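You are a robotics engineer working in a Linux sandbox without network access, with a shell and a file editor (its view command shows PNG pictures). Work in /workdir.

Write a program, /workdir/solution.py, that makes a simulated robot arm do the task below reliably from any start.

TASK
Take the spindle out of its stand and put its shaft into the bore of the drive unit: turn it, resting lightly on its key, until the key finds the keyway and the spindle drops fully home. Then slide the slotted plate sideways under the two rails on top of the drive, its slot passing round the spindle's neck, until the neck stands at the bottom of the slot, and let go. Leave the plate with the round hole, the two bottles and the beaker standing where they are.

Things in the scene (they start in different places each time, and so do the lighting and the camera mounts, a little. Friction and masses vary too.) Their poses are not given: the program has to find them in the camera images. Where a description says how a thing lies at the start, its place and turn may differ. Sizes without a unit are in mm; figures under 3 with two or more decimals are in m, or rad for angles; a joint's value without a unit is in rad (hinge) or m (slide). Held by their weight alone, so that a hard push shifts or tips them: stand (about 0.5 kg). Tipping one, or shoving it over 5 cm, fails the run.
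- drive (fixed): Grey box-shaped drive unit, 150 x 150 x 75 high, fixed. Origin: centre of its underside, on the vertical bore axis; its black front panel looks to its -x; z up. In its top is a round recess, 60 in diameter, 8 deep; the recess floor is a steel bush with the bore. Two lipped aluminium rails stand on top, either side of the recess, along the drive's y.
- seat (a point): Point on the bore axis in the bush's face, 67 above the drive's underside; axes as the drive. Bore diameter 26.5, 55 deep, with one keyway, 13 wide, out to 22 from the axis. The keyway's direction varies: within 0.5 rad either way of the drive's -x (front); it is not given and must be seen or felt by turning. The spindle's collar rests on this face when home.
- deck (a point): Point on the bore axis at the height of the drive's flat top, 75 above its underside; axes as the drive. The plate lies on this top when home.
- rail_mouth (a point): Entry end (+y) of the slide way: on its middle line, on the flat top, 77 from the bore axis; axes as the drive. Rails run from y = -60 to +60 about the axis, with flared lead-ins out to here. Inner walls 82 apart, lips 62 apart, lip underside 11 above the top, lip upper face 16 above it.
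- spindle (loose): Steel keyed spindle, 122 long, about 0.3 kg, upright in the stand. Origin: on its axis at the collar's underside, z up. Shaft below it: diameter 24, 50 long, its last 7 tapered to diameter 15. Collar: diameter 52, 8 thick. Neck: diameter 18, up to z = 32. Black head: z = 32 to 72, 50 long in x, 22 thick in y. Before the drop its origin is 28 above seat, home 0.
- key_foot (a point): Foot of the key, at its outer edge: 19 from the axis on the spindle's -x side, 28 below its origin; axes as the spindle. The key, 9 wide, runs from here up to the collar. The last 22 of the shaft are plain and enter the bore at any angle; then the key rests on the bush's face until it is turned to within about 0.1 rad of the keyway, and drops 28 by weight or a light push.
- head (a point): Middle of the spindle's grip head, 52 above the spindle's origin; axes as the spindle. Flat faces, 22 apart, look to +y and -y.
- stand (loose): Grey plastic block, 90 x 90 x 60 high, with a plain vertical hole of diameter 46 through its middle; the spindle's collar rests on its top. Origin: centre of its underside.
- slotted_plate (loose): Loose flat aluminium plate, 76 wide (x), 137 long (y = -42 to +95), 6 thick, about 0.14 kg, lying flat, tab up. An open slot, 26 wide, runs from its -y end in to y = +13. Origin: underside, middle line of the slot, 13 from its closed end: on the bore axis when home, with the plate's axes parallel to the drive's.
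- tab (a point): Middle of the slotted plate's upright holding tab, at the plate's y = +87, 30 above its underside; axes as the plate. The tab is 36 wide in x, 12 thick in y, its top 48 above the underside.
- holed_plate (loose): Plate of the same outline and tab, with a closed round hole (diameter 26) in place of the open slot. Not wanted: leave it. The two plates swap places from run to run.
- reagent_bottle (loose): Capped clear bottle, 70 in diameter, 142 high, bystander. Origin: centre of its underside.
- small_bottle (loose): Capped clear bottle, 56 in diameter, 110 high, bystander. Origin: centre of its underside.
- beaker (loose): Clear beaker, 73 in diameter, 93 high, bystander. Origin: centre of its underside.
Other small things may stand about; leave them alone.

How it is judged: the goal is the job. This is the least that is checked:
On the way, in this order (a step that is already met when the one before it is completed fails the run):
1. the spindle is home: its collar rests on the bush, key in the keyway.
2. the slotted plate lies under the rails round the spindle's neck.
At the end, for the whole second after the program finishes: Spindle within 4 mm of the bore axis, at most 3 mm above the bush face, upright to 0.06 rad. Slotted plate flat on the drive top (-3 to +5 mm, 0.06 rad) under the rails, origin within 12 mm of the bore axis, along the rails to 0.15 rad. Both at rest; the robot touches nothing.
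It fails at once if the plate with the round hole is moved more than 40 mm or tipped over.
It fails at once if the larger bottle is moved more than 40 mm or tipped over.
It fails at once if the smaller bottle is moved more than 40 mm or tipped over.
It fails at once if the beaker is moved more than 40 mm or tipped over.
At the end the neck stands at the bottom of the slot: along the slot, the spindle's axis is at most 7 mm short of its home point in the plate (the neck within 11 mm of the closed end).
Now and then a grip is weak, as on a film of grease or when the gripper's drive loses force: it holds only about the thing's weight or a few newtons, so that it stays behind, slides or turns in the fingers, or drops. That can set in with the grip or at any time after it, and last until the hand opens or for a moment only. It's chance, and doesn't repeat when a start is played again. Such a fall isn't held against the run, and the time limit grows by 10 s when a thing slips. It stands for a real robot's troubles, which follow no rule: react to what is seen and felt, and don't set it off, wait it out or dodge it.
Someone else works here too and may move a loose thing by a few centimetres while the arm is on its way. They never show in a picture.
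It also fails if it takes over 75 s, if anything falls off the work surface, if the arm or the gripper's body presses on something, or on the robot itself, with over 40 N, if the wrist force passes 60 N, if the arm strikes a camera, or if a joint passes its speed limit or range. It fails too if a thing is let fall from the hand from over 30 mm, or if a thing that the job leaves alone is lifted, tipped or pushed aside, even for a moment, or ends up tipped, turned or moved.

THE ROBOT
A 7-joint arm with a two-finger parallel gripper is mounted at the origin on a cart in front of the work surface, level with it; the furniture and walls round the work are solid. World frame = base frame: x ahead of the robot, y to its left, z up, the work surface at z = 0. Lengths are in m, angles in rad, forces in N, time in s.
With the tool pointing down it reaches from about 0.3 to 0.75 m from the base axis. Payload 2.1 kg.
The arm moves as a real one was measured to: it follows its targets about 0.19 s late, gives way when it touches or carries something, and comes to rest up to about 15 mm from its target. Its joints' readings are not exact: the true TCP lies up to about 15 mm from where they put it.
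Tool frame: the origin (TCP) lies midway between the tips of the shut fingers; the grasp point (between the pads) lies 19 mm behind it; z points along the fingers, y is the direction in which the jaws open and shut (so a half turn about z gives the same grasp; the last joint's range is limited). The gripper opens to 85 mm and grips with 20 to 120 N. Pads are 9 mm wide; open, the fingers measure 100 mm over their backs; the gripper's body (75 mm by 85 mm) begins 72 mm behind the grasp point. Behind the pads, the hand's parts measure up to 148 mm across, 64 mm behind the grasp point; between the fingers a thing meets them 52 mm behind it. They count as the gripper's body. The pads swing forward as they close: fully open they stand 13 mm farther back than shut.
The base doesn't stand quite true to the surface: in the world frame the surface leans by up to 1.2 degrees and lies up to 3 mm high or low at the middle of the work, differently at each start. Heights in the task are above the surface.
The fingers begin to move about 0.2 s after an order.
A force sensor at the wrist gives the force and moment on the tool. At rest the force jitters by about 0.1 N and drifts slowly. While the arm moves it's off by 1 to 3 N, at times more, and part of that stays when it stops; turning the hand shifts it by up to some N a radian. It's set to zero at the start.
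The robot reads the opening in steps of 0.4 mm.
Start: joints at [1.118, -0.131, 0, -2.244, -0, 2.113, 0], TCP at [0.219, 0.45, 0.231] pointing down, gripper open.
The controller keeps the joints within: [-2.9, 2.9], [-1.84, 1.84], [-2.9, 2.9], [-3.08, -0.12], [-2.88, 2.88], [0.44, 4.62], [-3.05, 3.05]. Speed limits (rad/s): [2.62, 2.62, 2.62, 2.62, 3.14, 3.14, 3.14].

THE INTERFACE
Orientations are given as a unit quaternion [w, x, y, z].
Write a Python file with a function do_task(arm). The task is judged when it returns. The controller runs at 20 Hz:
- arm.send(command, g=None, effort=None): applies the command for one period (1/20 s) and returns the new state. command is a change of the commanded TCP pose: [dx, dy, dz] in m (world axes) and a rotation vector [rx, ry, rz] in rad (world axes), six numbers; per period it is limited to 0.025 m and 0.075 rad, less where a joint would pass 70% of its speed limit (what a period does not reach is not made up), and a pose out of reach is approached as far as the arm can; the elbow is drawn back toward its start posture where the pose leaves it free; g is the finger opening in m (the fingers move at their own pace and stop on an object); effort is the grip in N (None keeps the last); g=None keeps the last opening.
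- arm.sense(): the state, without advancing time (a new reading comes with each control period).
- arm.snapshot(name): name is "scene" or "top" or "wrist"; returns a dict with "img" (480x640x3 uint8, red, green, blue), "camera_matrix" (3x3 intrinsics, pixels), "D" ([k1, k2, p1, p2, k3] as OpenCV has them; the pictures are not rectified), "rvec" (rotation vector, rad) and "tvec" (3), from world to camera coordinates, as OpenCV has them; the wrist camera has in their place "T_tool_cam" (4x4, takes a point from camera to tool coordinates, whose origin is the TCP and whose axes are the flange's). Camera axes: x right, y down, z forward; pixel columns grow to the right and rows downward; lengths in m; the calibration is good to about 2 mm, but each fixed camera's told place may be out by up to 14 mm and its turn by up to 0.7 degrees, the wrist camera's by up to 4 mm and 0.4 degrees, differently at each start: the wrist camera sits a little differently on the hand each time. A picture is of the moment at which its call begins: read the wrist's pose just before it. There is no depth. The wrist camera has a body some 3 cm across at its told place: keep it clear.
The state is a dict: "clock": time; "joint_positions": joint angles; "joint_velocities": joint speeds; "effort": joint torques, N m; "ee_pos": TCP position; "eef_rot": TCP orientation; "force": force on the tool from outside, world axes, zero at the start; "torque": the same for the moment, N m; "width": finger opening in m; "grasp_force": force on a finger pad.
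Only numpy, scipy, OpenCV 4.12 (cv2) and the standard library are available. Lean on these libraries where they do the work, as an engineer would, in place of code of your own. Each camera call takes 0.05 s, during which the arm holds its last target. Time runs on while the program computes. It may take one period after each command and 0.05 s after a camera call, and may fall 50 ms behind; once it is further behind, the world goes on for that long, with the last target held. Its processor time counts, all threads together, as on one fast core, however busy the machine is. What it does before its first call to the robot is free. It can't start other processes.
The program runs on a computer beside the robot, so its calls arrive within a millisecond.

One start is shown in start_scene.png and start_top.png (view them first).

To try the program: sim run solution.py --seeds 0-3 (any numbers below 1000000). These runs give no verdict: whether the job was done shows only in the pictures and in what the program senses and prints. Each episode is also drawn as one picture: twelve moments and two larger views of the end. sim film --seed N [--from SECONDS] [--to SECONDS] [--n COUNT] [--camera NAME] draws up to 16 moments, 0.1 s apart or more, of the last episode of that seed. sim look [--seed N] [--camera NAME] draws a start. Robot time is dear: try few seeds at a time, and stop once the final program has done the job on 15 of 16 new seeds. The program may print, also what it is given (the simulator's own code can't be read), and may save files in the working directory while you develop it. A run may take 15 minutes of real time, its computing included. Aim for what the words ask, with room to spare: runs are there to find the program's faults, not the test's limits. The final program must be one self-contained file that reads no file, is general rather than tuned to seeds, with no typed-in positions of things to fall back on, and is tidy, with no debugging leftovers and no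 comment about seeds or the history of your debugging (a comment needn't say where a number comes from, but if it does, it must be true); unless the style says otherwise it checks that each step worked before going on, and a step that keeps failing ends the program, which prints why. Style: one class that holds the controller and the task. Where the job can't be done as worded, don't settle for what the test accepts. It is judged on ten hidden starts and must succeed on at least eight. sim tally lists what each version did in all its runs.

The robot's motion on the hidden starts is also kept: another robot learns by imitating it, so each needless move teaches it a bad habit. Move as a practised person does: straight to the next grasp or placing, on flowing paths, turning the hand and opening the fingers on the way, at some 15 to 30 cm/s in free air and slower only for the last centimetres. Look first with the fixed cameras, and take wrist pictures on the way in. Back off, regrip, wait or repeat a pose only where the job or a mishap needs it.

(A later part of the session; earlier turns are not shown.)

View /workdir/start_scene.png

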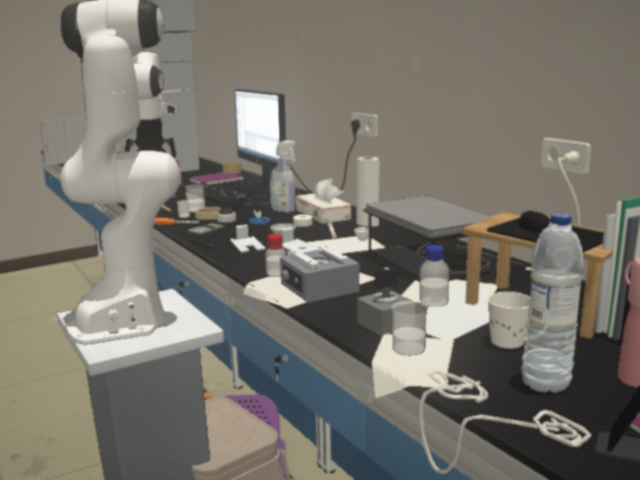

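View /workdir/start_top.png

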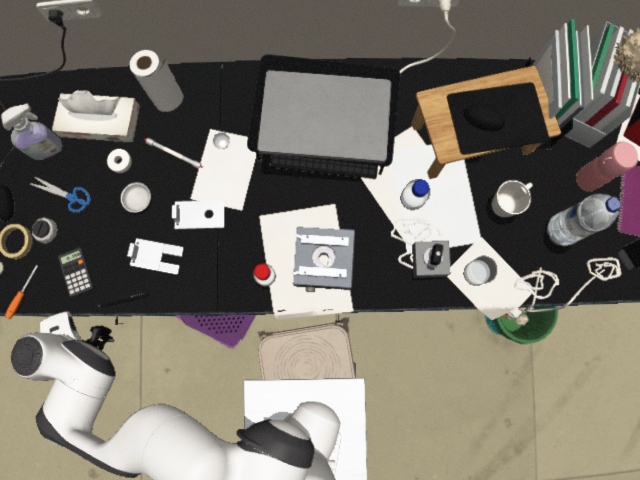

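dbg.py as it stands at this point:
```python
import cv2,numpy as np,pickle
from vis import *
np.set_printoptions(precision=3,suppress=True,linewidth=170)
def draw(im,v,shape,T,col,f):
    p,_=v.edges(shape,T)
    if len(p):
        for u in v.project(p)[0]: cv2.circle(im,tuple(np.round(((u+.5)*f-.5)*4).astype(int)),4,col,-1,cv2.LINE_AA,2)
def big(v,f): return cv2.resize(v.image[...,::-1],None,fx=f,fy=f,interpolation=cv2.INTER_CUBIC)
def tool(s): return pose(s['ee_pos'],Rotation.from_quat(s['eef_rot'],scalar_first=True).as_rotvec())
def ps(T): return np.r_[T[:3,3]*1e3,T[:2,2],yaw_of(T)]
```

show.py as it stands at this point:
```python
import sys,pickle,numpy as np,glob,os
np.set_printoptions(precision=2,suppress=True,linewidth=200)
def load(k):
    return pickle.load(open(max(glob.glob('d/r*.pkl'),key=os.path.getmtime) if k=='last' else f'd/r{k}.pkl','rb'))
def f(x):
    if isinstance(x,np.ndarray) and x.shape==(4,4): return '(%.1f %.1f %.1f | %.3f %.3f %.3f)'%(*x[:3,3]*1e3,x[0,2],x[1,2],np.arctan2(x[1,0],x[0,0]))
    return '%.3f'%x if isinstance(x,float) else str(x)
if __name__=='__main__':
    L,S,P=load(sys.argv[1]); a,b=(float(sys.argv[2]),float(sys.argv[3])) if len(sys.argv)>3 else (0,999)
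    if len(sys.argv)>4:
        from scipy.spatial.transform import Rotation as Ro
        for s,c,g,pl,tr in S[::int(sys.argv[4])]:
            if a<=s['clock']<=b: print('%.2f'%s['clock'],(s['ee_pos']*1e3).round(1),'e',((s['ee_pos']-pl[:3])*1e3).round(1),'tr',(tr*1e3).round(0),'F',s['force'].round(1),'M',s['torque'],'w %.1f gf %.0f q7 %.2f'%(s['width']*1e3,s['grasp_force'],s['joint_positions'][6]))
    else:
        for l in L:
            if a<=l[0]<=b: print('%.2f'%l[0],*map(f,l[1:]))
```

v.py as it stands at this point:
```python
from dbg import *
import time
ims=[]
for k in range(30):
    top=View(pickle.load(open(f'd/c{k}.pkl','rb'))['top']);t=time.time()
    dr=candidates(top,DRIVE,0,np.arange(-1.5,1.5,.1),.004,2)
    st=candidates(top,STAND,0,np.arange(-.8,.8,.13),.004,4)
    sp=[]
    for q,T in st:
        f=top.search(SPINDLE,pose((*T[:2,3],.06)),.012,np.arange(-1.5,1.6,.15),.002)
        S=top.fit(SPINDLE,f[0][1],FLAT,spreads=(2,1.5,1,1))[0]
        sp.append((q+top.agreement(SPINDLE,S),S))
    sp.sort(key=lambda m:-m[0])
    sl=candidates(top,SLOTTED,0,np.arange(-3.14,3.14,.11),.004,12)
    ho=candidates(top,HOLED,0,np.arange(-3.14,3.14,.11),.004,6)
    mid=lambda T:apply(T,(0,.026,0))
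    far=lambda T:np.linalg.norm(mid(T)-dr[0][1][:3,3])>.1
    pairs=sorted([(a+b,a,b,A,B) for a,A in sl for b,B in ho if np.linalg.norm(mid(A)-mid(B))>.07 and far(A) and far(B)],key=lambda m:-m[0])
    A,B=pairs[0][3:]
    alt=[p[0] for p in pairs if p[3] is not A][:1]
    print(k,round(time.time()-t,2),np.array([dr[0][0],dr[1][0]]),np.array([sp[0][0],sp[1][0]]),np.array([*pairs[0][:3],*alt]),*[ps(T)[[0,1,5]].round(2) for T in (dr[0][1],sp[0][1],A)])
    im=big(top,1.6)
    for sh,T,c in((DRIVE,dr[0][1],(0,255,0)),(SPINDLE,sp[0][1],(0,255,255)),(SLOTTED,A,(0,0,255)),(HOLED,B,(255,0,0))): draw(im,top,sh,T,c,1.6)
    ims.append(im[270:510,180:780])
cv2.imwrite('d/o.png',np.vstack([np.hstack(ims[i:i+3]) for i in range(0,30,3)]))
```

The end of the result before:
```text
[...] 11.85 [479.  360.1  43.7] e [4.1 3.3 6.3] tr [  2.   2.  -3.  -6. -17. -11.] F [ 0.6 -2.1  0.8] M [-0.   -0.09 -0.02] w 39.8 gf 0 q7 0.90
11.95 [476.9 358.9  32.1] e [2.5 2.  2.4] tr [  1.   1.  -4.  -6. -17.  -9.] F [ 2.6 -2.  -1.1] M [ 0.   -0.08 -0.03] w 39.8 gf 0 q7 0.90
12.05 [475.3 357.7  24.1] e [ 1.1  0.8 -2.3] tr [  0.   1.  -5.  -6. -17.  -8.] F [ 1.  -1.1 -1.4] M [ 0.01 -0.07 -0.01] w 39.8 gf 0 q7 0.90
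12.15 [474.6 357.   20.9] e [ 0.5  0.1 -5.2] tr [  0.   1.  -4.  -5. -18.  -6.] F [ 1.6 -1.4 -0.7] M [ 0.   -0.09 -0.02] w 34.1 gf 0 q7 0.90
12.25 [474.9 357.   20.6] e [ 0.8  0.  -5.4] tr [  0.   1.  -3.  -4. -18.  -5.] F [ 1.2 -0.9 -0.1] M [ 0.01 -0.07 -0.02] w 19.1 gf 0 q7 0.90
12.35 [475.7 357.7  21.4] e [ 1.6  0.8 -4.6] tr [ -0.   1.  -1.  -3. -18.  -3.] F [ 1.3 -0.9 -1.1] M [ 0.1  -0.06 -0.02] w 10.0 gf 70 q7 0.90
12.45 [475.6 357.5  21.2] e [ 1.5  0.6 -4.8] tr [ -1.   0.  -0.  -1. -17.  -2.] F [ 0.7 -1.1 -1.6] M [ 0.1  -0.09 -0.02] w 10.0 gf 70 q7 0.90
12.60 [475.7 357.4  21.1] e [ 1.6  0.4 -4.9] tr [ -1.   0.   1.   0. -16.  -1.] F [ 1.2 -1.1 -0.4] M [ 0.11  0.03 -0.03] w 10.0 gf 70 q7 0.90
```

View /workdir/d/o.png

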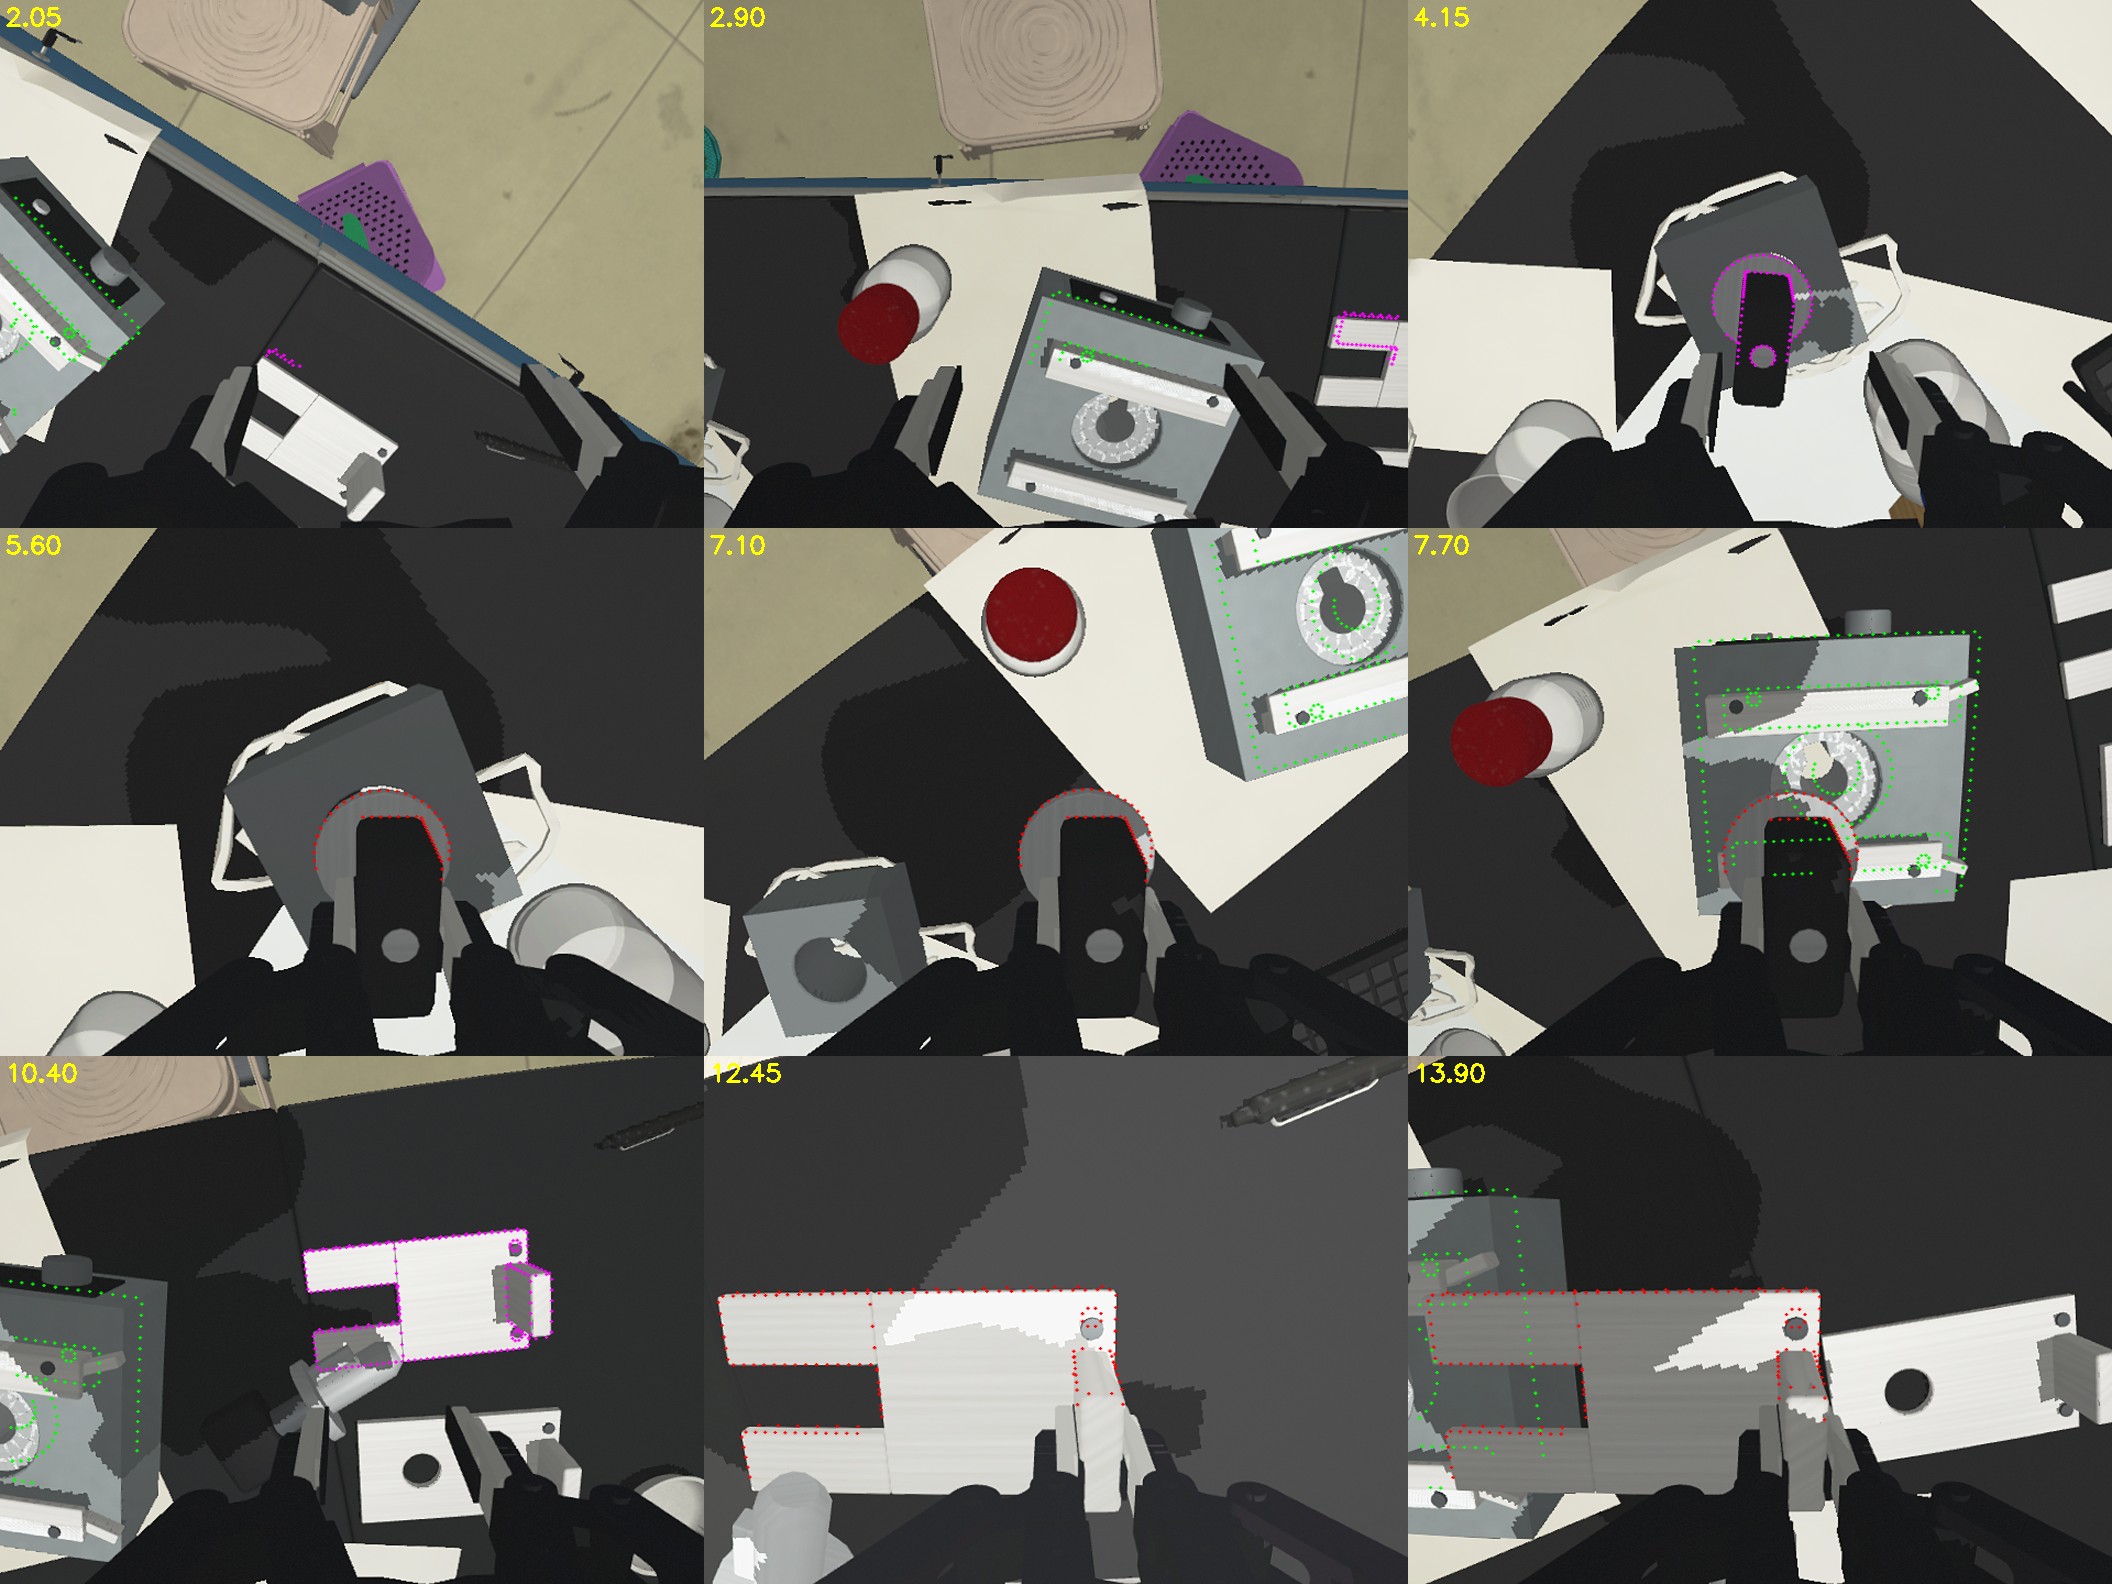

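```bash
cd /workdir; cat > ident.py <<'E'
from dbg import *
from show import load
DH=[(0,.333,0),(0,0,-np.pi/2),(0,.316,np.pi/2),(.0825,0,np.pi/2),(-.0825,.384,-np.pi/2),(0,0,np.pi/2),(.088,0,np.pi/2)]
def fk0(q):
    T=np.eye(4);F=[]
    for (a,d,al),t in zip(DH,q):
        T=T@pose((a,0,0),(al,0,0))@pose((0,0,d),(0,0,t));F.append(T)
    return T,F
log,pics=pickle.load(open('d/s.pkl','rb'))
E=inv(fk0(log[0][2]['joint_positions'])[0])@tool(log[0][2])
def fk(q):
    T,F=fk0(q);T=T@E
    return T,np.array([np.r_[np.cross(f[:3,2],T[:3,3]-f[:3,3]),f[:3,2]] for f in F]).T
Q0=np.array([1.118,-.131,0,-2.244,0,2.113,0])
def ik(T,q):
    for _ in range(4):
        A,J=fk(q);Ji=np.linalg.pinv(J);q=q+Ji@minus(T,A)+.3*(np.eye(7)-Ji@J)@(Q0-q)
    return q
if __name__=='__main__':
    print(E, minus(fk(log[150][2]['joint_positions'])[0],tool(log[150][2])))
    q=Q0.copy();rows=[]
    for p,qq,s in log:
        T=pose(p,Rotation.from_quat(qq,scalar_first=True).as_rotvec());q=ik(T,q);rows.append(np.r_[s['clock'],q,s['joint_positions']])
    r=np.array(rows);im=np.full((1400,1600,3),255,'u1')
    for j in range(7):
        v=np.gradient(r[:,1+j],r[:,0]);e=r[:,1+j]-r[:,8+j]
        for y,c in((v*.19,(255,0,0)),(e,(0,0,255)),(0*e,(0,0,0))):
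            cv2.polylines(im,[np.c_[r[:,0]*115,100+200*j-y*900].astype('i4')],False,c)
    cv2.imwrite('d/o.png',im);print(r[::25,8:])
E
python3 ident.py
```

View /workdir/d/o.png

```text
[[ 1.   0.  -0.   0. ]
 [-0.   1.  -0.  -0. ]
 [ 0.   0.   1.   0.3]
 [ 0.   0.   0.   1. ]] [ 0. -0.  0. -0.  0.  0.]
[[ 1.12 -0.13 -0.   -2.24  0.    2.11  0.  ]
 [ 0.89 -0.1  -0.19 -2.18 -0.    2.11  0.07]
 [ 0.55  0.3  -0.28 -1.66  0.07  1.97  0.24]
 [ 0.46  0.32 -0.17 -1.65  0.07  1.97  0.26]
 [ 0.4   0.43 -0.1  -1.76  0.06  2.18  0.26]
 [ 0.23 -0.15 -0.15 -2.13 -0.01  2.    0.11]
 [ 0.19 -0.06 -0.11 -2.29 -0.01  2.22  0.1 ]
 [ 0.04 -0.07 -0.16 -2.27 -0.01  2.22 -0.1 ]
 [-0.32  0.14 -0.3  -1.83  0.03  1.99 -0.62]
 [-0.44  0.18 -0.2  -1.77  0.03  1.97 -0.64]
 [-0.5   0.27 -0.13 -1.87  0.03  2.13 -0.64]]
```

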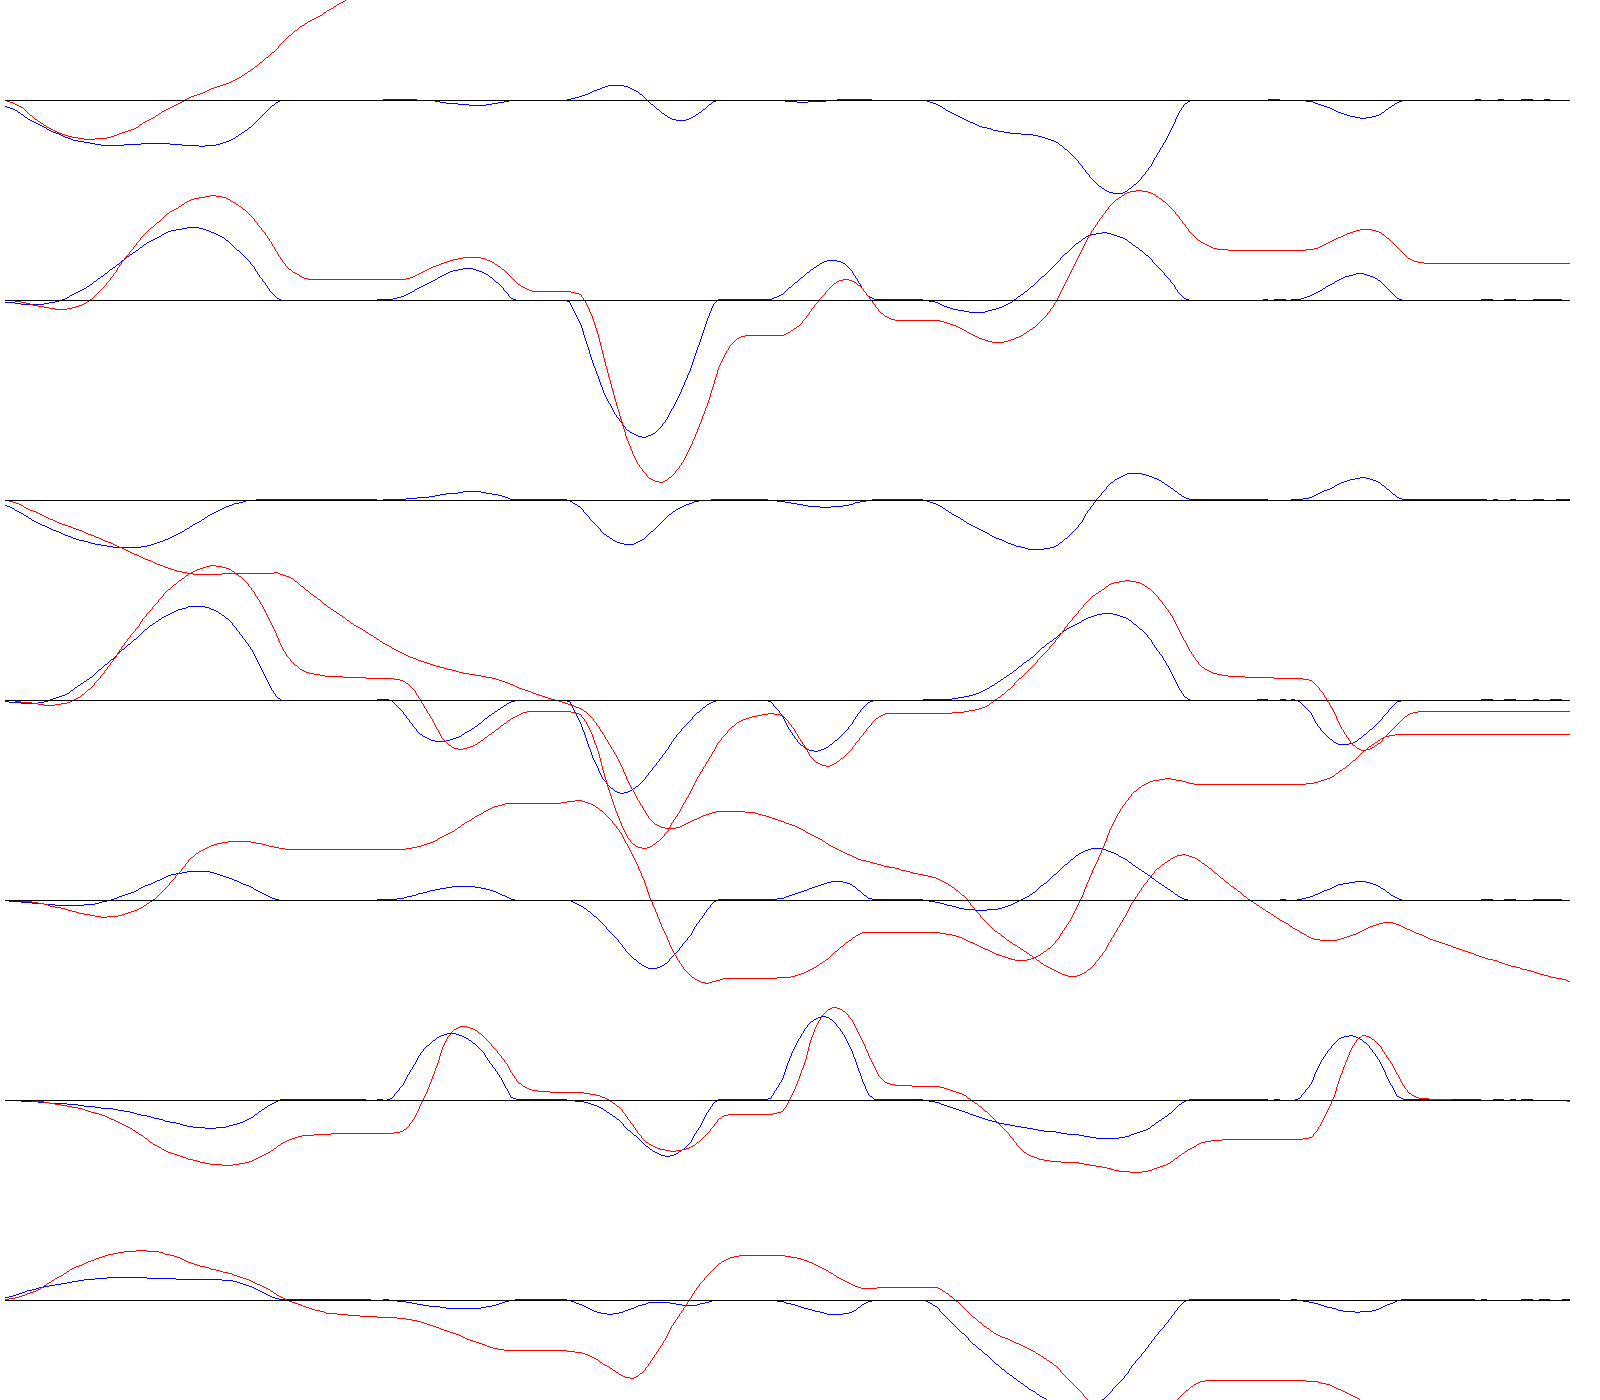

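```bash
cd /workdir; cat > ident2.py <<'E'
from ident import *
from scipy.optimize import least_squares
L,S,P=load('-0.0253')
def seqs():
    out=[[(s['clock'],pose(p,Rotation.from_quat(qq,scalar_first=True).as_rotvec()),s['joint_positions']) for p,qq,s in log]]
    T=tool(P[0][1]);r=[]
    for s,c,*_ in S:
        T=plus(T,c)
        if s['clock']<8.5:r.append((s['clock'],T,s['joint_positions']))
    return out+[r]
def ik1(T,q,k):
    A,J=fk(q);q=q+k*(np.eye(7)-np.linalg.pinv(J)@J)@(Q0-q)
    for _ in range(2):
        A,J=fk(q);q=q+np.linalg.pinv(J)@minus(T,A)
    return q
def cmds(k):
    out=[]
    for sq in seqs():
        q=sq[0][2].copy();r=[]
        for t,T,m in sq: q=ik1(T,q,k);r.append(np.r_[t,q,m])
        out.append(np.array(r))
    return out
def simj(t,c,q0,p):
    d,tau,t2,f=p;dt=.005;ts=np.arange(t[0]-.05,t[-1]+dt,dt)
    tt=np.c_[t-.05+1e-6,t].ravel();cc=np.c_[np.r_[c[0],c[:-1]],c].ravel()
    u=np.interp(ts-d,tt,cc).tolist();q=q0;v=0;o=[]
    for x in u:
        e=x-q;e=max(abs(e)-f,0)*(1 if e>0 else -1)
        v+=(e/tau-v)*min(1,dt/t2);q+=v*dt;o.append(q)
    return np.interp(t,ts,o)
if __name__=='__main__':
  for k in (.015,.02,.025,.03):
    C=cmds(k);print(k)
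    for j in range(7):
        f=lambda p:np.concatenate([simj(r[:,0],r[:,1+j],r[0,8+j],p)-r[:,8+j] for r in C])
        o=least_squares(f,[.03,.13,.03,.004],bounds=([0,.02,.005,0],[.2,.5,.2,.05]),x_scale=[.01,.01,.01,.001],max_nfev=15)
        print('  ',j,(o.x*1e3).round(1),round(np.std(o.fun)*1e3,2))
E
python3 ident2.py
```

```text
0.015
   0 [  0.   20.  158.7   0. ] 210.12
   1 [  0.  238.9   5.   34.2] 27.13
   2 [ 22.1 500.    5.   50. ] 243.09
   3 [ 88.2 169.2  10.   15.6] 9.62
   4 [  0. 500.   5.  50.] 68.57
   5 [  0.   93.2 135.1  36.6] 14.77
   6 [  0.  190.5   5.   50. ] 60.84
0.02
   0 [  0.   20.  158.6   0. ] 207.14
   1 [  0.  242.5   5.   32.3] 26.23
   2 [  0. 500.   5.   0.] 223.47
   3 [ 87.7 169.4  10.7  15.7] 9.59
   4 [  0. 500.   5.  50.] 66.33
   5 [  0.   96.1 133.   36.2] 14.42
   6 [  0. 186.   5.  50.] 59.55
0.025
   0 [  0.   20.  158.1   0. ] 205.26
   1 [  0.  245.2   5.   31. ] 25.57
   2 [  0. 500.   5.   0.] 221.0
   3 [ 87.4 169.5  11.2  15.8] 9.56
   4 [  0. 500.   5.  50.] 64.72
   5 [  0.   97.9 131.7  35.9] 14.16
   6 [  0. 183.   5.  50.] 58.63
0.03
   0 [  0.   20.  158.3   0. ] 204.07
   1 [  0.  247.2   5.   29.9] 25.05
   2 [  0. 500.   5.   0.] 219.24
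   3 [ 92.  164.7   7.2  15.8] 9.55
   4 [  0. 500.   5.  50.] 63.54
   5 [  0.   99.9 130.2  35.5] 13.93
   6 [  0.  180.3   5.   50. ] 57.94
```

```bash
cd /workdir; sed -i 's/@(Q0-q)$/@((Q0-q)*[0,0,1,0,0,0,0])/; s/for k in (.015,.02,.025,.03)/for k in (.03,.04,.05,.06)/' ident2.py; python3 ident2.py
```

```text
0.03
   0 [  0.  131.7 200.    0. ] 35.23
   1 [111.1 175.4   5.    2.3] 11.43
   2 [ 0.  64.7  5.   0. ] 27.8
   3 [100.5 150.3   7.3  18. ] 9.32
   4 [  0.  219.    5.   25.8] 12.15
   5 [  0.  132.5 107.2  30.5] 9.54
   6 [  0.  186.    5.   20.1] 10.08
0.04
   0 [  0.  123.4 115.8  21.3] 13.83
   1 [134.  153.7   5.    1.3] 11.28
   2 [ 23.4  47.5 200.   19.6] 16.29
   3 [ 91.  159.   17.1  18.2] 9.36
   4 [  0.  239.9   5.   14.3] 4.61
   5 [  1.6 132.4 106.4  30.7] 9.31
   6 [  0.  180.9  74.7  20. ] 5.55
0.05
   0 [ 0.  87.3  5.  50. ] 18.18
   1 [149.1 141.2   5.1   0.1] 11.59
   2 [104.4  36.9 199.1  26.6] 14.81
   3 [ 92.5 157.1  16.5  18.3] 9.4
   4 [ 22.4 171.8 132.8  18.5] 6.12
   5 [  5.  130.9 105.   30.6] 9.19
   6 [ 16.6 152.4 119.1  22.3] 6.88
0.06
   0 [  0.  146.7   5.   50. ] 30.74
   1 [159.  131.    5.1   0. ] 11.81
   2 [  0.  108.5 200.   50. ] 25.18
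   3 [ 86.8 162.3  21.8  18.4] 9.42
   4 [130.   62.8 200.   21.5] 9.65
   5 [  7.5 129.9 104.2  30.6] 9.13
   6 [105.6  48.5 198.8  27.3] 9.2
```

```bash
cd /workdir; cat > v.py <<'E'
from ident2 import *
print(E[2,3],minus(fk(log[150][2]['joint_positions'])[0],tool(log[150][2]))*1e3)
C=cmds(.043);im=np.full((1400,1800,3),255,'u1')
for j in range(7):
    f=lambda p,C:np.concatenate([simj(r[:,0],r[:,1+j],r[0,8+j],p)-r[:,8+j] for r in C])
    o=least_squares(f,[.03,.13,.03,.004],args=(C[:1],),bounds=([0,.02,.005,0],[.2,.5,.2,.05]),x_scale=[.01,.01,.01,.001],max_nfev=25)
    print('  ',j,(o.x*1e3).round(1),round(np.std(o.fun)*1e3,2))
    e=f(o.x,C);v=np.concatenate([np.gradient(r[:,8+j]) for r in C])
    for y,c in((v,(255,0,0)),(e,(0,0,255)),(0*e,(0,0,0))): cv2.polylines(im,[np.c_[np.arange(len(e))*4.4,100+200*j-y*2500].astype('i4')],False,c)
cv2.imwrite('d/o.png',im)
E
python3 v.py
```

View /workdir/d/o.png

```text
0.29842599999999997 [ 0. -0.  0. -0.  0.  0.]
   0 [  0.  126.8   5.   34.7] 8.39
   1 [188.8  92.4   5.    0. ] 10.39
   2 [ 14.   42.3 199.8  23.9] 10.13
   3 [ 88.8 171.    5.   15.9] 9.08
   4 [119.6  42.3 143.4  19.7] 2.13
   5 [  0.   99.9 123.7  42.6] 7.55
   6 [  0.  175.   93.6  20.2] 4.0
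```

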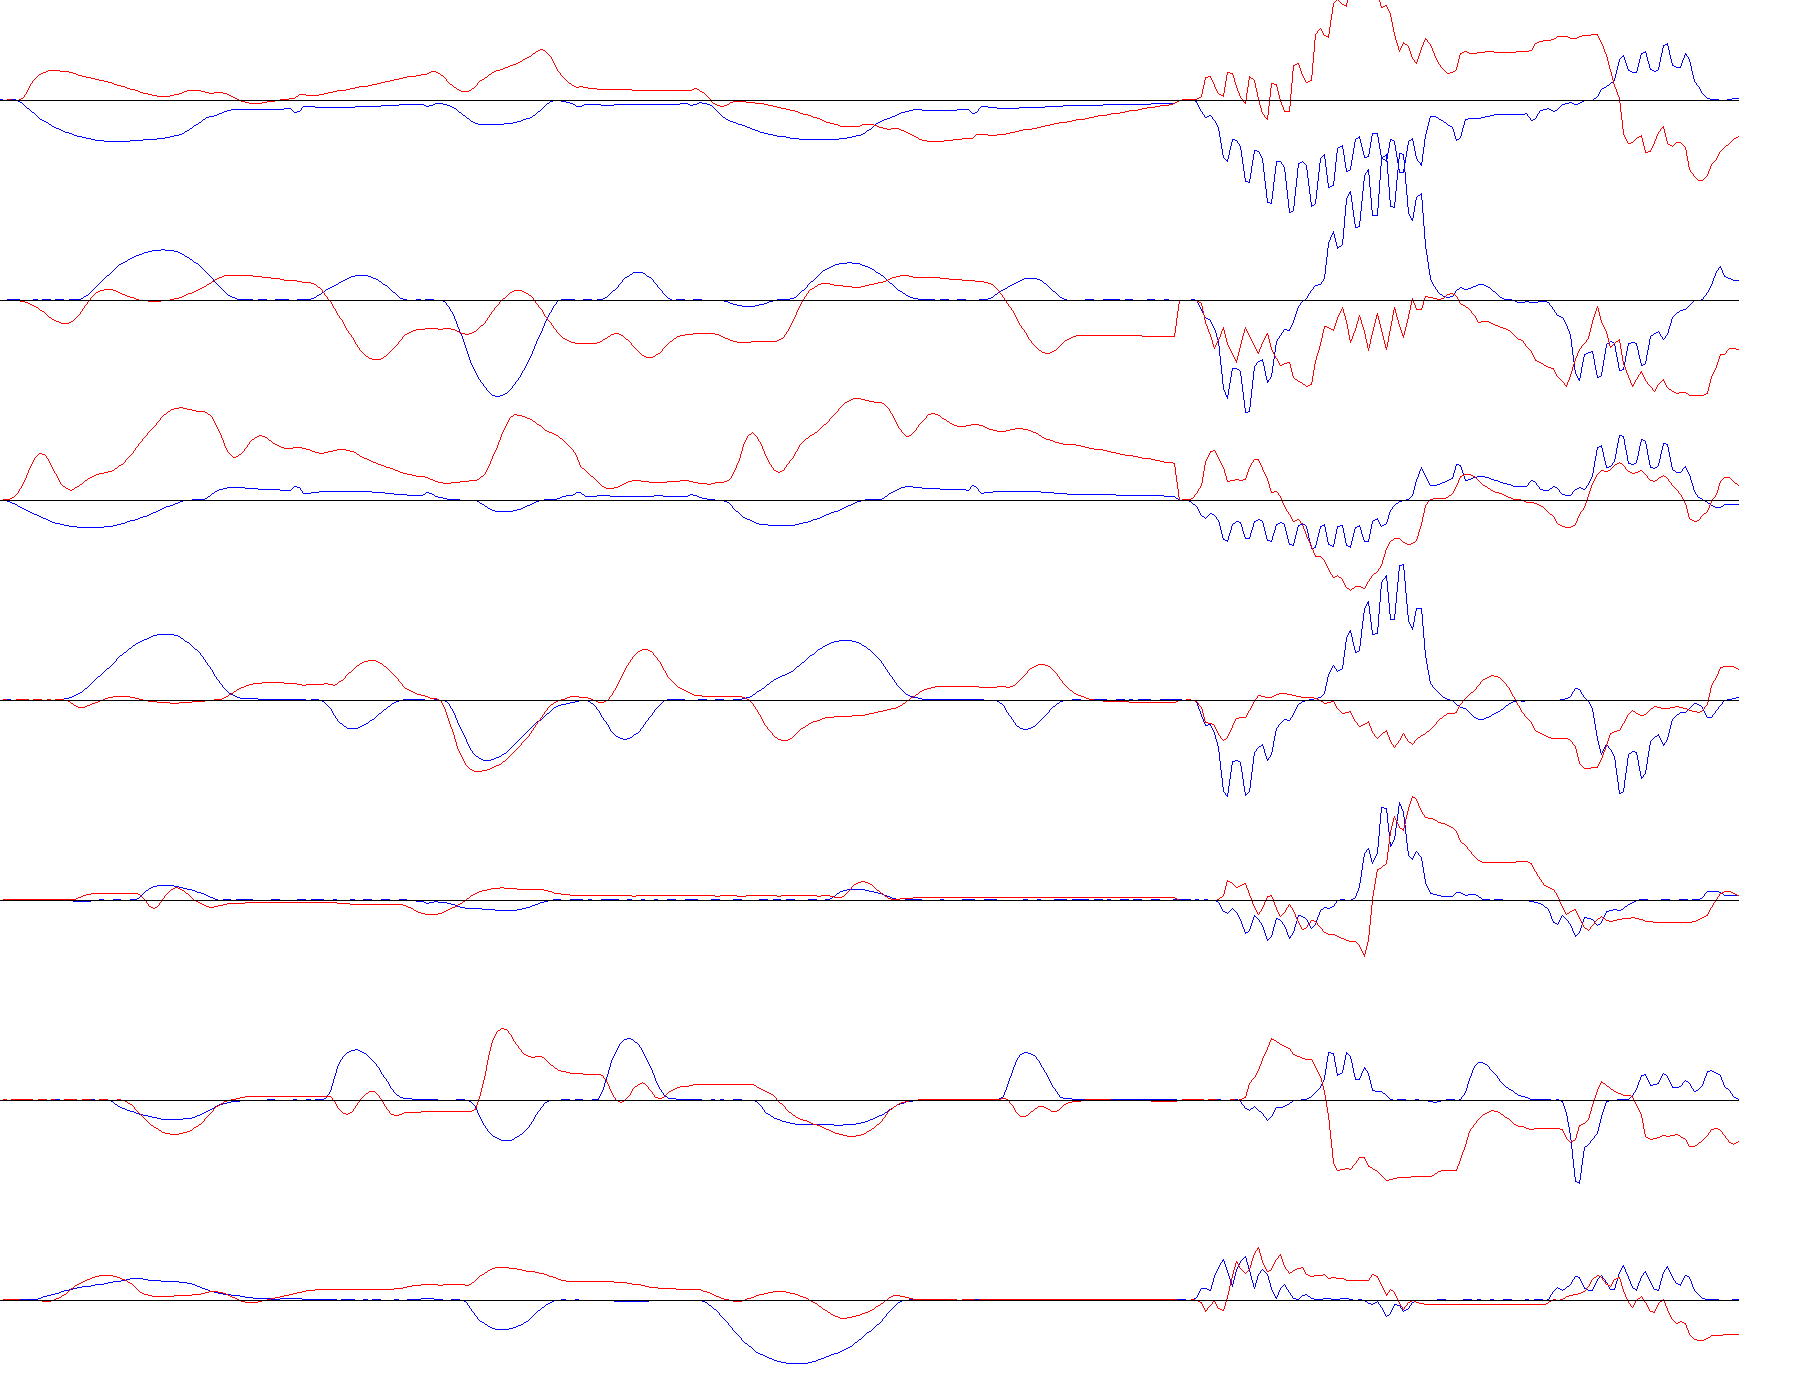

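```bash
cd /workdir; cat > v.py <<'E'
exec(open('p1.py').read()+open('p2.py').read())
from show import load
from dbg import draw,big,tool,ps
L,S,P=load('-0.0253')
def fingers(width):
    w=width/2/MM; back=13*(width/.085)**2.5
    half=[[(-11,w,-42-back),(11,w+8,1-back)],[(-14,w+2,-62-back),(14,w+19,-21-back)],[(-19,w+2,-110),(19,w+27,-46-back)],
          [(-14,w+2,-110),(14,w+40,-58-back)],[(-16,w+2,-110),(16,w+62,-70-back)]]
    mirrored = [[(a[0], -b[1], a[2]), (b[0], -a[1], b[2])] for a, b in half]
    return np.array(half + mirrored + [[(-38, -43, -160), (38, 43, -122)]]) * MM
ims=[]
for t in (2.9,4.15,7.1,12.45):
    i=min(range(1,len(P)),key=lambda i:abs(P[i][1]['clock']+.05-t)); n,s,shot=P[i][:3]
    v=View(shot,np.eye(4));u=np.stack(np.meshgrid(np.arange(640.),np.arange(480.)),-1).reshape(-1,1,2)
    r=np.c_[cv2.undistortPoints(u,v.K,v.D)[:,0],np.ones(len(u))]*.5
    m=blocked(v.eye,apply(shot['T_tool_cam'],r),fingers(s['width'])).reshape(480,640)
    im=cv2.convertScaleAbs(shot['img'][...,::-1],alpha=2);cv2.drawContours(im,cv2.findContours(m.astype('u1'),0,1)[0],-1,(0,0,255));ims.append(cv2.resize(im[240:],None,fx=1.5,fy=1.5))
pl=[]
for t in (10.9,11.05):
    i=min(range(1,len(P)),key=lambda i:abs(P[i][1]['clock']+.05-t)); n,s,shot=P[i][:3];T=P[i+1][7]
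    v=View(shot,inv(T)@tool(s))
    for z in (.006,.048):
        im=v.plan((-.048,.04,z),(480,350),.0002).clip(0,255).astype('u1')[...,::-1].copy()
        for x in range(-40,41,10): cv2.line(im,(240+5*x,0),(240+5*x,350),(0,255,0))
        for y in (81,87,93): cv2.line(im,(0,5*(y-40)),(480,5*(y-40)),(0,255,0))
        pl.append(im)
cv2.imwrite('d/o.png',np.vstack([np.hstack(ims[:2]),np.hstack(ims[2:]),np.hstack(pl)]))
E
python3 v.py
```

View /workdir/d/o.png

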